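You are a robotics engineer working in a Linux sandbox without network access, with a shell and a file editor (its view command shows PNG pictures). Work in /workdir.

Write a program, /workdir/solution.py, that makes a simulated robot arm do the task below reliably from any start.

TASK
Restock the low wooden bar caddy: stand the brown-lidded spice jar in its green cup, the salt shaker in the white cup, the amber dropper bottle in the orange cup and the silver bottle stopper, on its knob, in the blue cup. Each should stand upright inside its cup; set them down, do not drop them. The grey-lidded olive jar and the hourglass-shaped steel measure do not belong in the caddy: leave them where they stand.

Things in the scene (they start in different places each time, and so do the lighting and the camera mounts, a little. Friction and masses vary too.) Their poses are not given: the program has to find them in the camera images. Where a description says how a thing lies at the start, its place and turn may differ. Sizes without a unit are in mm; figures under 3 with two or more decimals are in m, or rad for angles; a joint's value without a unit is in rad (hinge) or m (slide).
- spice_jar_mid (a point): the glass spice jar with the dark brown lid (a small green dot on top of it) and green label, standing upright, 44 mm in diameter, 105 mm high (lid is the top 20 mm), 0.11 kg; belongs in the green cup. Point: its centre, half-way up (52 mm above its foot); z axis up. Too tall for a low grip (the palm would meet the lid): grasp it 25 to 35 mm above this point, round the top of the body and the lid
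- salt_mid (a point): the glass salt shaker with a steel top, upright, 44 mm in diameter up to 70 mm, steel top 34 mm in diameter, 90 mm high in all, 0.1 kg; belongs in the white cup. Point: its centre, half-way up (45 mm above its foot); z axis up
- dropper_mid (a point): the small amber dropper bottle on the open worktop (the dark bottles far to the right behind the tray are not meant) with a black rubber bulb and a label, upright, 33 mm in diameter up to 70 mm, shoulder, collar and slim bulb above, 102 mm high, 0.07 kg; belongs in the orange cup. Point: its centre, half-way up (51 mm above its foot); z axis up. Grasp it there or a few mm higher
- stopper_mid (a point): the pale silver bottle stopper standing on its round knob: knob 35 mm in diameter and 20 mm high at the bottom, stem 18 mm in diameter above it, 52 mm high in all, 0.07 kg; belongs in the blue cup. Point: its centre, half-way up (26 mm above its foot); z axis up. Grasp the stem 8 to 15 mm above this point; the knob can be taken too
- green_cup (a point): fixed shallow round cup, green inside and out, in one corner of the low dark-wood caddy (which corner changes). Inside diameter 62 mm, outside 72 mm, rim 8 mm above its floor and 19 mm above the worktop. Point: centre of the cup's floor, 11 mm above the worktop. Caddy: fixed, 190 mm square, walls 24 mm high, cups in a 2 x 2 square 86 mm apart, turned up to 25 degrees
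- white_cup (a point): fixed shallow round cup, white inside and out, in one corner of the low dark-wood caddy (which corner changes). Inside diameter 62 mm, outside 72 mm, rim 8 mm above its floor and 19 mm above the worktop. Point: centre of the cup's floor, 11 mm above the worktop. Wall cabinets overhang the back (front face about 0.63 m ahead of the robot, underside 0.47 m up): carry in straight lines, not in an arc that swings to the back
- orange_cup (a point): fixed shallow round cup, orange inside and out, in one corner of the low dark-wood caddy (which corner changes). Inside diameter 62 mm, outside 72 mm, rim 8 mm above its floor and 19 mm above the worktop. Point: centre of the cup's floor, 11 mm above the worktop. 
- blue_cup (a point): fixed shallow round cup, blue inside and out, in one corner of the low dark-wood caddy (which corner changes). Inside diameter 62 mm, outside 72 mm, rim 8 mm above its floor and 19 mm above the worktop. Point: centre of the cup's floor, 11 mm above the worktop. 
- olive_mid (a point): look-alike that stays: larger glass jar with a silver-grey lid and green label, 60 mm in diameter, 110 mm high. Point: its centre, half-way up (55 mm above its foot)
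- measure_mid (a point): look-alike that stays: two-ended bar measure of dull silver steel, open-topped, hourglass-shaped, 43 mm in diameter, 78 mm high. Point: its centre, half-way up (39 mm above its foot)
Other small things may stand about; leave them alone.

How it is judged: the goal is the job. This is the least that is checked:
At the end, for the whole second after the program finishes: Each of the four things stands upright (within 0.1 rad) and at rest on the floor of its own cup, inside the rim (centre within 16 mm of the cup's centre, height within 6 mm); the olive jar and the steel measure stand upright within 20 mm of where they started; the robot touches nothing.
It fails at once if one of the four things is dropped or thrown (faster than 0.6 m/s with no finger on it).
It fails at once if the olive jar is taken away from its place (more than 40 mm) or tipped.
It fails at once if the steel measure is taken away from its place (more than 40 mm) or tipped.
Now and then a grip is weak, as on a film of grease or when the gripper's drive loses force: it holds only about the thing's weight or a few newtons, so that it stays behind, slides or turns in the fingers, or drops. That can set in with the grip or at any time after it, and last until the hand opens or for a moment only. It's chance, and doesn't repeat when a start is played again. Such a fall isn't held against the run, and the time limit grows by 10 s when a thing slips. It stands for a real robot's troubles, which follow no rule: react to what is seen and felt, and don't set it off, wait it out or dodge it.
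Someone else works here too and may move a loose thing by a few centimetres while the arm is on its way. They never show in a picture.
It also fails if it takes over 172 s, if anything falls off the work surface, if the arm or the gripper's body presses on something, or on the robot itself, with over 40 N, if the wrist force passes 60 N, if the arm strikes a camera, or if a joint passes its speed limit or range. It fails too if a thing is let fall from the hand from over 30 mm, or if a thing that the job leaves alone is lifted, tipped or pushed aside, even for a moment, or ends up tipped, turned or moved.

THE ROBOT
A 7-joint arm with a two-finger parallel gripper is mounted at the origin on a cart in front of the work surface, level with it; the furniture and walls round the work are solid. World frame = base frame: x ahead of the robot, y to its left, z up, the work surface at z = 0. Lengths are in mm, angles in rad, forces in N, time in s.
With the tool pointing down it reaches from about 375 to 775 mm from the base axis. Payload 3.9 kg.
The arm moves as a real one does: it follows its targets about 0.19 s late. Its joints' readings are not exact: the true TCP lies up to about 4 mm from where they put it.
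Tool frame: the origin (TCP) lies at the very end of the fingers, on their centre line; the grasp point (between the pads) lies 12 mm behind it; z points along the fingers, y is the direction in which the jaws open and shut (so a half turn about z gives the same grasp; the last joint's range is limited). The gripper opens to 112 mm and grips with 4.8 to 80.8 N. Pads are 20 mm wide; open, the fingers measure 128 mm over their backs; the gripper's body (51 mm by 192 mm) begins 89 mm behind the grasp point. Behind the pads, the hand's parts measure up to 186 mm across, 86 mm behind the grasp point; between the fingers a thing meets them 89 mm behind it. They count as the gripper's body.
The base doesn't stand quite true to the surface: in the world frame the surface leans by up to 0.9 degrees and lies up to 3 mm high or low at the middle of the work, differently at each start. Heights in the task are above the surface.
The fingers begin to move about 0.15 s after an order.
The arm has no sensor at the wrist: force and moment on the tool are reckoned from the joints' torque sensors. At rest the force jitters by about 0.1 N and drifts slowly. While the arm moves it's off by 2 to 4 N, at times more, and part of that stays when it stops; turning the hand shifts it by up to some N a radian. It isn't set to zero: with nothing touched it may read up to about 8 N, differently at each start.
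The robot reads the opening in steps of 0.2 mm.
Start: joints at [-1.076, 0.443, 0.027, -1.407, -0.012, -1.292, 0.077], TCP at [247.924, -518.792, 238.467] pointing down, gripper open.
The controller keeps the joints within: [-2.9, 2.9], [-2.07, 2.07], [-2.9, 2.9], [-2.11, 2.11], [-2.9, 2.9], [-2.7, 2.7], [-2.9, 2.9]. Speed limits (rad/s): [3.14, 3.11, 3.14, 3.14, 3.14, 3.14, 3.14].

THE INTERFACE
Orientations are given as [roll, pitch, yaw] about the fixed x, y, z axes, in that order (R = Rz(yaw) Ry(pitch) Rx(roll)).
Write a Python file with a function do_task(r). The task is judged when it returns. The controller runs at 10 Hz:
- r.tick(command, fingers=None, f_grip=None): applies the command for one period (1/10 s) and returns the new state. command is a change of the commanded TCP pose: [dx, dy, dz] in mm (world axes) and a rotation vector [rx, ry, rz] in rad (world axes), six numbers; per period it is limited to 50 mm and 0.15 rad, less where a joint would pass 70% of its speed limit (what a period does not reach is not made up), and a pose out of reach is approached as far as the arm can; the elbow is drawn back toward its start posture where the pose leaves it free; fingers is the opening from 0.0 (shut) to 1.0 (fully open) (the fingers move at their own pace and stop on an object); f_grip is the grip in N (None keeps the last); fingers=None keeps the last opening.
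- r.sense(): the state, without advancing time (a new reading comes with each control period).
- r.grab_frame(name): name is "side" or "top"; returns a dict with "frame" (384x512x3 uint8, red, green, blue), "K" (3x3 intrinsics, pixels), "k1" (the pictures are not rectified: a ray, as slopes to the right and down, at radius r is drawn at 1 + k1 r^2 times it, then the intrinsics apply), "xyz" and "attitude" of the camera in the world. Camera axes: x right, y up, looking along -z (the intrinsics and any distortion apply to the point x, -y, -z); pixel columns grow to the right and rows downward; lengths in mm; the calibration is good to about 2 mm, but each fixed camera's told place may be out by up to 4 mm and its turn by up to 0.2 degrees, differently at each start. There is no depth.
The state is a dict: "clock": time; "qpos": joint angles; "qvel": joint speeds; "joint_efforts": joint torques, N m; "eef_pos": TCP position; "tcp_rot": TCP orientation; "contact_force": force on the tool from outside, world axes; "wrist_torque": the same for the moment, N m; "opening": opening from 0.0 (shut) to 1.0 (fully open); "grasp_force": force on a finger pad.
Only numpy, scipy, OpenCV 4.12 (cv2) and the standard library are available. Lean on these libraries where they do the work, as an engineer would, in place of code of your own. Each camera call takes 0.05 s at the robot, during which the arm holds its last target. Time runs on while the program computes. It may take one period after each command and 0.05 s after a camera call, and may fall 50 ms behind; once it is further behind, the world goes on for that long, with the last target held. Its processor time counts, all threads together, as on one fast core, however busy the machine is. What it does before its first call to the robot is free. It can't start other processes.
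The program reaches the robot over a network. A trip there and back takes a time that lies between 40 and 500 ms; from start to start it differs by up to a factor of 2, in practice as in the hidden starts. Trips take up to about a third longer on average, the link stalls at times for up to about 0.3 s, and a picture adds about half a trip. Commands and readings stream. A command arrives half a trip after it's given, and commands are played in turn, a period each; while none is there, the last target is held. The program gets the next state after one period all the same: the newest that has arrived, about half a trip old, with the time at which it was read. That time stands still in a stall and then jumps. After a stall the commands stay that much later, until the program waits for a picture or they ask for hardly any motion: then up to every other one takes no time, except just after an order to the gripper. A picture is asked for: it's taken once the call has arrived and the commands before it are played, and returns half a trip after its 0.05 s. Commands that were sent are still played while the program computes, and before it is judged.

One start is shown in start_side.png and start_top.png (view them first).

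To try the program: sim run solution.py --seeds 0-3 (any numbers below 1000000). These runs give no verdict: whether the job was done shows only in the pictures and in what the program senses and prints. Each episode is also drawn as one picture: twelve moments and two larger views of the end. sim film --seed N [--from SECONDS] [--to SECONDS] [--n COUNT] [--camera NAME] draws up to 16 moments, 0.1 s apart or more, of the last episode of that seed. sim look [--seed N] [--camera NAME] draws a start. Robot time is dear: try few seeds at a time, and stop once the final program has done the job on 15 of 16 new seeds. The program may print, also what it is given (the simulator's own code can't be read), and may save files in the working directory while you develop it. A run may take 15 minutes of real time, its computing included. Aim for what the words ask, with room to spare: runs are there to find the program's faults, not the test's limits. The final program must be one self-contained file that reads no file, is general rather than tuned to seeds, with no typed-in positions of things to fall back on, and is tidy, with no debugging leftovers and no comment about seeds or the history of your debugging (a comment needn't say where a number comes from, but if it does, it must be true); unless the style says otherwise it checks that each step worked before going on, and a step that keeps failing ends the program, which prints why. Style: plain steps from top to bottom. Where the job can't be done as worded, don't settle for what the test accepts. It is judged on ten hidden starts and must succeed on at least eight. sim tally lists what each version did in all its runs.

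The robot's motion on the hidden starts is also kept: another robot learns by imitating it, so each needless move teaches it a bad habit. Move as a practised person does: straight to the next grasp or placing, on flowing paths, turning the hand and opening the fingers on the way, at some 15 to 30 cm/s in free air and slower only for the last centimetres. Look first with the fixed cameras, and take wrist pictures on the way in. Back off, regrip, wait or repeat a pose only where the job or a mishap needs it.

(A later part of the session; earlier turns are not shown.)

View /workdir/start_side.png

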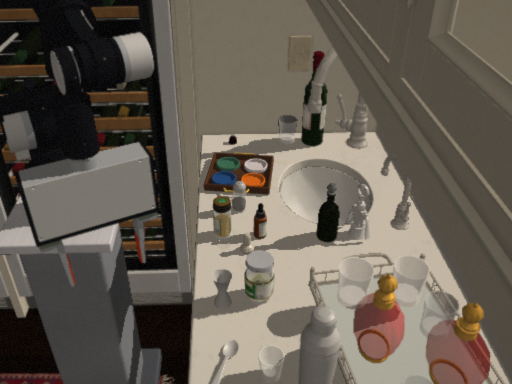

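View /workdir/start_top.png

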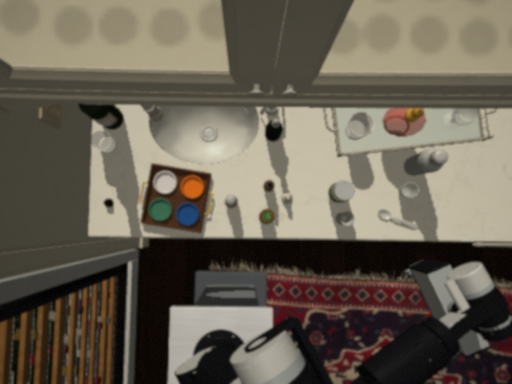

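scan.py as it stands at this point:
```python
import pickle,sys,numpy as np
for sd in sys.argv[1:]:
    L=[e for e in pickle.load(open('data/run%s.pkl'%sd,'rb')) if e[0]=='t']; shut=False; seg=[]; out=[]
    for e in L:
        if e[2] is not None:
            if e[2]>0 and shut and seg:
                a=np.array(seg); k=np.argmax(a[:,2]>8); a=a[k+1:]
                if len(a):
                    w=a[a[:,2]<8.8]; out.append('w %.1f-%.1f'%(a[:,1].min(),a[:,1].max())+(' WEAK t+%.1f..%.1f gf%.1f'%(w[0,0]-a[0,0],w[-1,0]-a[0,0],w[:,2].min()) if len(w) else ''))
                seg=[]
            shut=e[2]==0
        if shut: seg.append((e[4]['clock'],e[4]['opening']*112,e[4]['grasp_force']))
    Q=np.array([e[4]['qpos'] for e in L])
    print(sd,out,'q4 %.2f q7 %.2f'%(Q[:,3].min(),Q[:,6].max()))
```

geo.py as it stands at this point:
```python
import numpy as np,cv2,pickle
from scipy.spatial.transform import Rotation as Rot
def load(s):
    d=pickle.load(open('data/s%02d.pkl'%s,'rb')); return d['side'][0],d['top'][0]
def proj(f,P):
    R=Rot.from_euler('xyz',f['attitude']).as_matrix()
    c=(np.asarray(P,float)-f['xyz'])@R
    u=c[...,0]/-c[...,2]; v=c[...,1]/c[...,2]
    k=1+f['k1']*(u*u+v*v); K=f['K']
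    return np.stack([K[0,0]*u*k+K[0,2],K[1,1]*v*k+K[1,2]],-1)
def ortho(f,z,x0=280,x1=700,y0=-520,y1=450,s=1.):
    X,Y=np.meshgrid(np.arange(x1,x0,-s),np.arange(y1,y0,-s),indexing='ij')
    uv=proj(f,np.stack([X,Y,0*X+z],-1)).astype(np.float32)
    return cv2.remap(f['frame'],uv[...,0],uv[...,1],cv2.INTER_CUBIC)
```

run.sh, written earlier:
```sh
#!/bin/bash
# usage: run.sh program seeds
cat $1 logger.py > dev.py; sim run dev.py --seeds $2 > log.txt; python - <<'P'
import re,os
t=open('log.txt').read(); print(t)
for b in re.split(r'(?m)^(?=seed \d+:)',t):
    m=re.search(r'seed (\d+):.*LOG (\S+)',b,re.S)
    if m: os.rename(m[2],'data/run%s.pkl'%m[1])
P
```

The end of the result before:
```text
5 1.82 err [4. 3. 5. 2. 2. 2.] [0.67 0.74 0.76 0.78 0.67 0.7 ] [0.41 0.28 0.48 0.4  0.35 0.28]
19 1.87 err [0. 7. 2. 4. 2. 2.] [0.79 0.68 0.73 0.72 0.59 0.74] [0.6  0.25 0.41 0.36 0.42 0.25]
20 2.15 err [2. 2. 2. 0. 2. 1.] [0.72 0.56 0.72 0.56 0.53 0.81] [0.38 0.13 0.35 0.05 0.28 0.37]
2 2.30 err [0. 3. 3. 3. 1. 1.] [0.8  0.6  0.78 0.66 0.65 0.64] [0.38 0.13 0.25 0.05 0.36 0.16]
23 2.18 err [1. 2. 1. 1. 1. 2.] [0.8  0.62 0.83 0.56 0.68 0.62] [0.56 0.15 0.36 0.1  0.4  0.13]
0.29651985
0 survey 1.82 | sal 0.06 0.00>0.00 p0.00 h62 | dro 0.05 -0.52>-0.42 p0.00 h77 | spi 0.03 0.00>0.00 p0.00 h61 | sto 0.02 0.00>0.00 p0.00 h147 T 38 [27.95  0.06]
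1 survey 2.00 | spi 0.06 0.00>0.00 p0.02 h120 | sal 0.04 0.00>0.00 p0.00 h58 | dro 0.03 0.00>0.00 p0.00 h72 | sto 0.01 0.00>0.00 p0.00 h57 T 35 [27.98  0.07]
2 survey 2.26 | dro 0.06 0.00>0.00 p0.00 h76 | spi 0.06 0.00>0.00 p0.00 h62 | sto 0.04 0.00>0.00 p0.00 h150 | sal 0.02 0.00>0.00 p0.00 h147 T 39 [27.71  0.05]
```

```bash
cd /workdir; cat > brief.py <<'E'
import re,sys
t=open('log.txt').read()
for b in re.split(r'(?m)^(?=seed \d+:)',t):
    L=b.splitlines()
    if not L: continue
    print(L[0],'|',L[1].split('limit):')[-1])
    print('    look',' '.join('%s:%s'%(m[0][:3],m[1]) for m in re.findall(r'DBG look (\w+).*?score (\S+)',b)),'| touch',*re.findall(r'DBG touch (\S+)',b),'| side',*re.findall(r'placed side.*?fit (\S+)',b),'| hand',*re.findall(r'DBG hand (.*)',b))
    if 'placed top' in b: print('    top',*[' '.join(m.split()) for m in re.findall(r'placed top .*?(\[.*fit \S+)',b)])
    for l in L[2:]:
        if not re.search(r'DBG (look|touch|placed|hand|grip|\{)|LOG|printed:|drawn|^\d+ run',l): print('  ',l)
E
./run.sh try.py 100-107 >/dev/null; python brief.py; python scan.py 10{0..7}
```

```text
seed 100: ran (44.0 s, 2.14 s of it while the program computed) |  {'wrist_N': 24.08, 'joint_speed': 0.42}
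    look dro:0.87 sto:0.75 spi:0.84 sal:0.80 | touch -2.6 1.8 1.8 2.7 | side 0.50 0.45 0.37 0.47 | hand [-3.5  0.  -3.5] 0.73
    top [3. 0.] fit 0.71 [ 2. -5.] fit 0.80 [ 2. -3.] fit 0.81 [4. 1.] fit 0.79
       All four things stand in their cups.
seed 101: ran (44.9 s, 2.02 s of it while the program computed) |  {'wrist_N': 26.84, 'joint_speed': 0.42}
    look sto:0.63 dro:0.87 spi:0.80 sal:0.46 | touch -1.0 -3.4 -0.0 -2.4 | side 0.52 0.43 0.38 0.15 | hand [-0.5  0.   0. ] 0.81
    top [1. 1.] fit 0.73 [ 1. -2.] fit 0.84 [-1. -3.] fit 0.89 [ 2. -2.] fit 0.87
       Trouble with the dropper bottle: the grip has gone weak.
       DBG 17.1917 [ 583. -413.   55.]
       All four things stand in their cups.
seed 102: ran (45.87 s, 2.04 s of it while the program computed) |  {'wrist_N': 28.83, 'joint_speed': 0.33}; upsets: ['spice_jar was moved 26 mm at 4.0 s']
    look spi:0.67 dro:0.86 sto:0.60 sal:0.58 | touch -2.9 0.4 -1.8 -0.7 | side 0.29 0.50 0.26 0.40 | hand [ 0.5  0.  -3.5] 0.73
    top [3. 1.] fit 0.70 [ 1. -1.] fit 0.78 [2. 2.] fit 0.82 [2. 8.] fit 0.80
       The spice jar has been moved by 25 mm.
       All four things stand in their cups.
seed 103: ran (42.18 s, 2.14 s of it while the program computed) |  {'wrist_N': 24.15, 'joint_speed': 0.32}; upsets: ['spice_jar was moved 18 mm at 3.7 s']
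    look spi:0.67 dro:0.85 sto:0.83 sal:0.77 | touch 6.5 -3.5 -1.5 -1.6 | side 0.37 0.54 0.50 0.39 | hand [-3.  0.  7.] 0.74
    top [1. 2.] fit 0.63 [-1. -2.] fit 0.80 [-1. 1.] fit 0.85 [-2. 3.] fit 0.81
       The spice jar has been moved by 18 mm.
       All four things stand in their cups.
seed 104: ran (45.77 s, 2.49 s of it while the program computed) |  {'wrist_N': 28.44, 'joint_speed': 0.44}
    look sto:0.53 dro:0.80 sal:0.59 spi:0.74 | touch 1.4 1.8 0.5 0.5 | side 0.47 0.49 0.39 0.40 | hand [-3.  0.  0.] 0.80
    top [ 1. -5.] fit 0.66 [-1. -1.] fit 0.80 [0. 0.] fit 0.87 [0. 0.] fit 0.87
       All four things stand in their cups.
seed 105: ran (41.5 s, 2.12 s of it while the program computed) |  {'wrist_N': 29.58, 'joint_speed': 0.22}; upsets: ['spice_jar was moved 29 mm at 3.8 s']
    look dro:0.85 sal:0.69 sto:0.76 spi:0.83 | touch -1.9 -5.3 -1.5 -2.3 | side 0.49 0.59 0.55 0.33 | hand [ 3.   0.  -0.5] 0.66
    top [ 0. -1.] fit 0.72 [0. 1.] fit 0.75 [1. 4.] fit 0.75 [0. 2.] fit 0.82
       The spice jar has been moved by 30 mm.
       All four things stand in their cups.
seed 106: ran (43.26 s, 2.45 s of it while the program computed) |  {'wrist_N': 28.41, 'joint_speed': 0.39}
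    look dro:0.77 spi:0.65 sal:0.74 sto:0.78 | touch -2.3 0.6 0.4 2.9 | side 0.43 0.44 0.33 0.01 | hand [-1.5  0.  -2.5] 0.74
    top [2. 0.] fit 0.65 [0. 0.] fit 0.69 [ 0. -2.] fit 0.78 [ 1. -7.] fit 0.75
       All four things stand in their cups.
seed 107: ran (42.17 s, 1.96 s of it while the program computed) |  {'wrist_N': 25.54, 'joint_speed': 0.31}
    look spi:0.77 sal:0.81 dro:0.85 sto:0.87 | touch -1.4 0.5 0.9 0.6 | side 0.42 0.58 0.58 0.51 | hand [-3.   0.  -2.5] 0.77
    top [ 2. -1.] fit 0.70 [4. 1.] fit 0.69 [2. 0.] fit 0.85 [2. 0.] fit 0.85
       All four things stand in their cups.
100 ['w 31.7-31.7', 'w 16.1-16.1', 'w 43.6-43.6', 'w 34.3-34.3'] q4 -2.00 q7 2.16
101 ['w 16.6-16.6', 'w 31.7-32.0 WEAK t+0.1..0.2 gf2.7', 'w 31.7-31.7', 'w 43.6-43.6', 'w 36.2-36.2'] q4 -1.92 q7 2.28
102 ['w 43.1-43.1', 'w 32.0-32.0', 'w 16.8-16.8', 'w 36.0-36.0'] q4 -1.97 q7 2.23
103 ['w 43.6-43.6', 'w 32.2-32.2', 'w 17.3-17.3', 'w 37.4-37.4'] q4 -1.94 q7 2.24
104 ['w 16.6-16.6', 'w 32.2-32.2', 'w 35.8-35.8', 'w 43.6-43.6'] q4 -1.95 q7 2.12
105 ['w 32.2-32.2', 'w 38.6-38.6', 'w 16.6-16.6', 'w 43.6-43.6'] q4 -1.98 q7 2.26
106 ['w 31.7-32.2', 'w 43.6-43.6', 'w 35.3-35.3', 'w 16.8-17.0'] q4 -1.96 q7 1.96
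107 ['w 43.6-43.6', 'w 34.8-34.8', 'w 31.7-31.7', 'w 16.3-16.3'] q4 -1.89 q7 2.24
```

```bash
cd /workdir; grep -A30 -E "^seed (102|106|101):" log.txt | grep -E "^seed|placed|look|DBG \{"; python - <<'E'
import pickle,numpy as np,cv2
from geo import proj
rows=[]
for sd in (101,102,106,100):
    F=[e for e in pickle.load(open('data/run%d.pkl'%sd,'rb')) if e[0]=='f']
    S=[e for e in F if e[1]=='side' and e[3]['eef_pos'][1]>40][1:]; c=np.mean([e[3]['eef_pos'] for e in S],0)*[1,1,0]+[0,0,50]
    ims=[]
    for e in S[-4:]+[F[-1]]:
        u=proj(e[2],c).astype(int); ims.append(cv2.resize(e[2]['frame'][u[1]-40:u[1]+40,u[0]-39:u[0]+39],None,fx=5,fy=5,interpolation=cv2.INTER_CUBIC))
    rows.append(np.hstack(ims))
cv2.imwrite('a.png',np.vstack(rows)[...,::-1])
E
```

View /workdir/a.png

```text
seed 101: ran (44.9 s, 2.02 s of it while the program computed)
    DBG {'spice jar': array([ 425., -164.]), 'salt shaker': array([ 420., -331.]), 'dropper bottle': array([ 582., -412.]), 'stopper': array([ 534., -188.]), 'olive jar': array([ 438., -409.]), 'measure': array([ 497., -120.])} {'green': array([474., 103.]), 'white': array([468., 189.]), 'orange': array([559., 110.]), 'blue': array([553., 195.])} -0.7 -2.9 -0.0001
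    DBG look stopper [-1. -1.] score 0.63 before 0.63 shown 1.00 jaw 0.00 t 4.5
    DBG placed side stopper [ 1. -3.] fit 0.52 shown 0.97
    DBG look dropper bottle [1. 1.] score 0.87 before 0.87 shown 0.97 jaw 0.94 t 15.0
    DBG placed side dropper bottle [ 1. -2.] fit 0.43 shown 0.42
    DBG look spice jar [ 1. -2.] score 0.80 before 0.80 shown 1.00 jaw 0.00 t 26.7
    DBG placed side spice jar [ 1. -3.] fit 0.38 shown 1.00
    DBG look salt shaker [1. 3.] score 0.46 before 0.46 shown 0.35 jaw 0.00 t 34.7
    DBG placed side salt shaker [ 1. 14.] fit 0.15 shown 0.29
    DBG placed top spice jar [1. 1.] fit 0.73 shown 1.00
    DBG placed top salt shaker [ 1. -2.] fit 0.84 shown 1.00
    DBG placed top dropper bottle [-1. -3.] fit 0.89 shown 1.00
    DBG placed top stopper [ 2. -2.] fit 0.87 shown 1.00
seed 102: ran (45.87 s, 2.04 s of it while the program computed)
    DBG {'spice jar': array([ 504., -138.]), 'salt shaker': array([ 412., -328.]), 'dropper bottle': array([ 568., -193.]), 'stopper': array([ 498., -445.]), 'olive jar': array([ 434., -230.]), 'measure': array([424., -61.])} {'green': array([536.,  88.]), 'white': array([465., 187.]), 'orange': array([550., 173.]), 'blue': array([451., 102.])} -1.8 -5.4 0.0108
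    DBG look spice jar [-24.   8.] score 0.67 before 0.11 shown 0.85 jaw 0.00 t 4.9
    DBG placed side spice jar [2. 0.] fit 0.29 shown 1.00
    DBG look dropper bottle [1. 1.] score 0.86 before 0.86 shown 1.00 jaw 0.00 t 14.7
    DBG placed side dropper bottle [ 0. -2.] fit 0.50 shown 0.22
    DBG look stopper [1. 6.] score 0.60 before 0.60 shown 1.00 jaw 0.00 t 25.1
    DBG placed side stopper [0. 1.] fit 0.26 shown 0.96
    DBG look salt shaker [-1. -2.] score 0.58 before 0.58 shown 1.00 jaw 0.00 t 34.9
    DBG placed side salt shaker [-1.  2.] fit 0.40 shown 0.90
    DBG placed top spice jar [3. 1.] fit 0.70 shown 1.00
    DBG placed top salt shaker [ 1. -1.] fit 0.78 shown 1.00
    DBG placed top dropper bottle [2. 2.] fit 0.82 shown 1.00
    DBG placed top stopper [2. 8.] fit 0.80 shown 1.00
seed 103: ran (42.18 s, 2.14 s of it while the program computed)
seed 106: ran (43.26 s, 2.45 s of it while the program computed)
    DBG {'spice jar': array([512., -79.]), 'salt shaker': array([ 410., -318.]), 'dropper bottle': array([ 542., -184.]), 'stopper': array([ 599., -313.]), 'olive jar': array([ 478., -380.]), 'measure': array([ 544., -268.])} {'green': array([553.,  57.]), 'white': array([467.,  61.]), 'orange': array([471., 147.]), 'blue': array([557., 143.])} 0.5 -1.0 0.0087
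    DBG look dropper bottle [0. 0.] score 0.77 before 0.77 shown 0.75 jaw 0.00 t 5.1
    DBG placed side dropper bottle [ 0. -4.] fit 0.43 shown 1.00
    DBG look spice jar [0. 1.] score 0.65 before 0.65 shown 1.00 jaw 0.00 t 14.8
    DBG placed side spice jar [ 0. -1.] fit 0.44 shown 1.00
    DBG look salt shaker [1. 0.] score 0.74 before 0.74 shown 1.00 jaw 0.00 t 22.4
    DBG placed side salt shaker [ 2. -4.] fit 0.33 shown 1.00
    DBG look stopper [-1.  1.] score 0.78 before 0.78 shown 1.00 jaw 1.15 t 31.5
    DBG placed side stopper [-5. -6.] fit 0.01 shown 0.01
    DBG placed top spice jar [2. 0.] fit 0.65 shown 1.00
    DBG placed top salt shaker [0. 0.] fit 0.69 shown 1.00
    DBG placed top dropper bottle [ 0. -2.] fit 0.78 shown 1.00
    DBG placed top stopper [ 1. -7.] fit 0.75 shown 1.00
seed 107: ran (42.17 s, 1.96 s of it while the program computed)
    DBG {'spice jar': array([508., -90.]), 'salt shaker': array([ 558., -158.]), 'dropper bottle': array([ 456., -188.]), 'stopper': array([ 458., -259.]), 'olive jar': array([ 550., -398.]), 'measure': array([ 407., -382.])} {'green': array([471., 113.]), 'white': array([540., 213.]), 'orange': array([556., 128.]), 'blue': array([456., 197.])} -1.9 -0.7 -0.0055
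```

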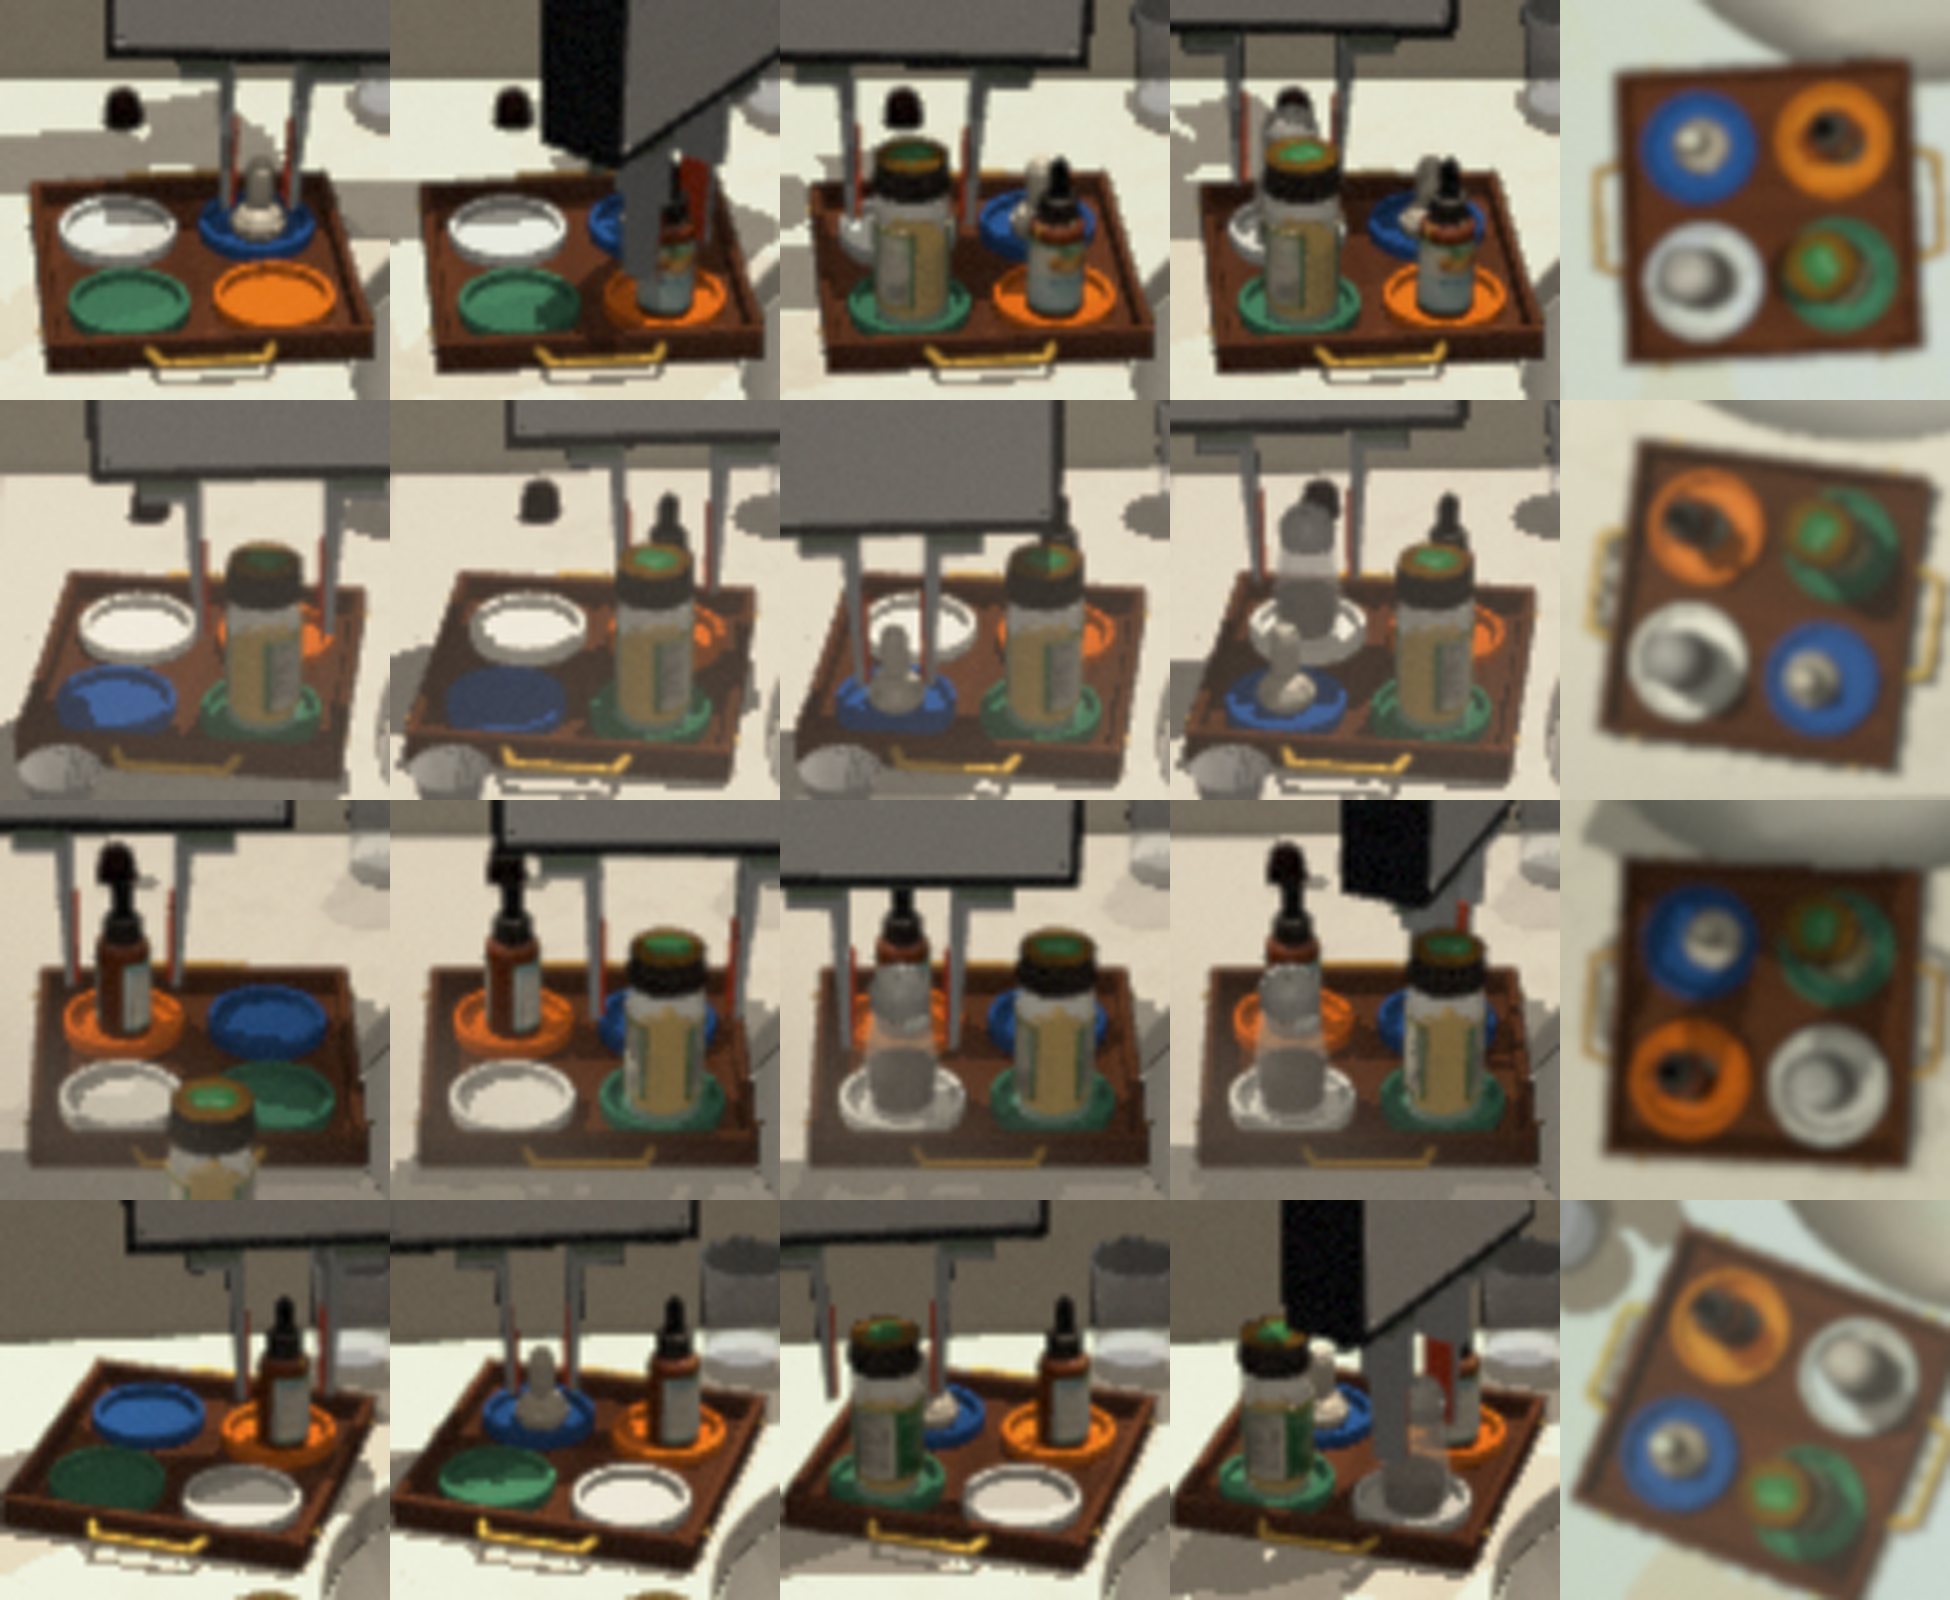

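```bash
cd /workdir; cat > t8.py <<'E'
import pickle,sys
exec(open('try.py').read())
np.set_printoptions(precision=1,suppress=True)
class Fake:
    def __init__(s,st): s.st=st
    def sense(s): return s.st
ims=[]
for sd,truth in ((106,-7),(100,-5),(101,-3),(7,-2),(21,1.5),(18,2),(102,None),(20,None),(23,None),(104,None),(105,None),(107,None)):
    F=[e for e in pickle.load(open('data/run%d.pkl'%sd,'rb')) if e[0]=='f']
    v=View(F[1][2],'top'); arm=Arm(Fake(F[1][3]))
    near = 25.5 * np.sign(arm.attitude()[:, 0] @ (v.place - arm.grasp_point()))
    solids = [(arm.box((-25.5, 25.5), (-96, 96), (-195, -93)), (13, 13, 13)),(arm.box((near,), (-91, 91), (-195, -101)), (45, 45, 45)),(arm.box((-25.5, 25.5), (-91, 91), (-195,)), (70, 70, 70))]
    off=grid((-14,14,-14,14),.5); m=solids[1][0].mean(0)
    fit=v.slide(v.draw((15,15,15),solids),v.project(m+off)-v.project(m))[0]
    print(sd,truth,off[peak(fit)],fit.max().round(2))
    u=v.project(m).astype(int)-55; im=cv2.resize(F[1][2]['frame'][u[1]:u[1]+110,u[0]:u[0]+110],None,fx=4,fy=4,interpolation=cv2.INTER_CUBIC)
    for p in solids[0][0]: cv2.circle(im,((v.project(p+off[peak(fit)])-u)*4+1.5).astype(int),2,(255,0,0),-1)
    ims.append(cv2.resize(im,(440,440)))
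cv2.imwrite('a.png',np.vstack([np.hstack(ims[i:i+4]) for i in (0,4,8)])[...,::-1])
E
python t8.py
```

View /workdir/a.png

```text
106 -7 [-4.5 -2.5  0. ] 0.42
100 -5 [-3.5 -7.   0. ] 0.42
101 -3 [-1. -1.  0.] 0.43
7 -2 [-2.  -1.5  0. ] 0.37
21 1.5 [-1.  1.  0.] 0.37
18 2 [0.5 5.5 0. ] 0.36
102 None [1.  0.5 0. ] 0.36
20 None [-4.  -8.5  0. ] 0.43
23 None [-3.  -1.5  0. ] 0.37
104 None [-5. -1.  0.] 0.35
105 None [-1.  6.  0.] 0.4
107 None [-1.  -1.5  0. ] 0.37
```

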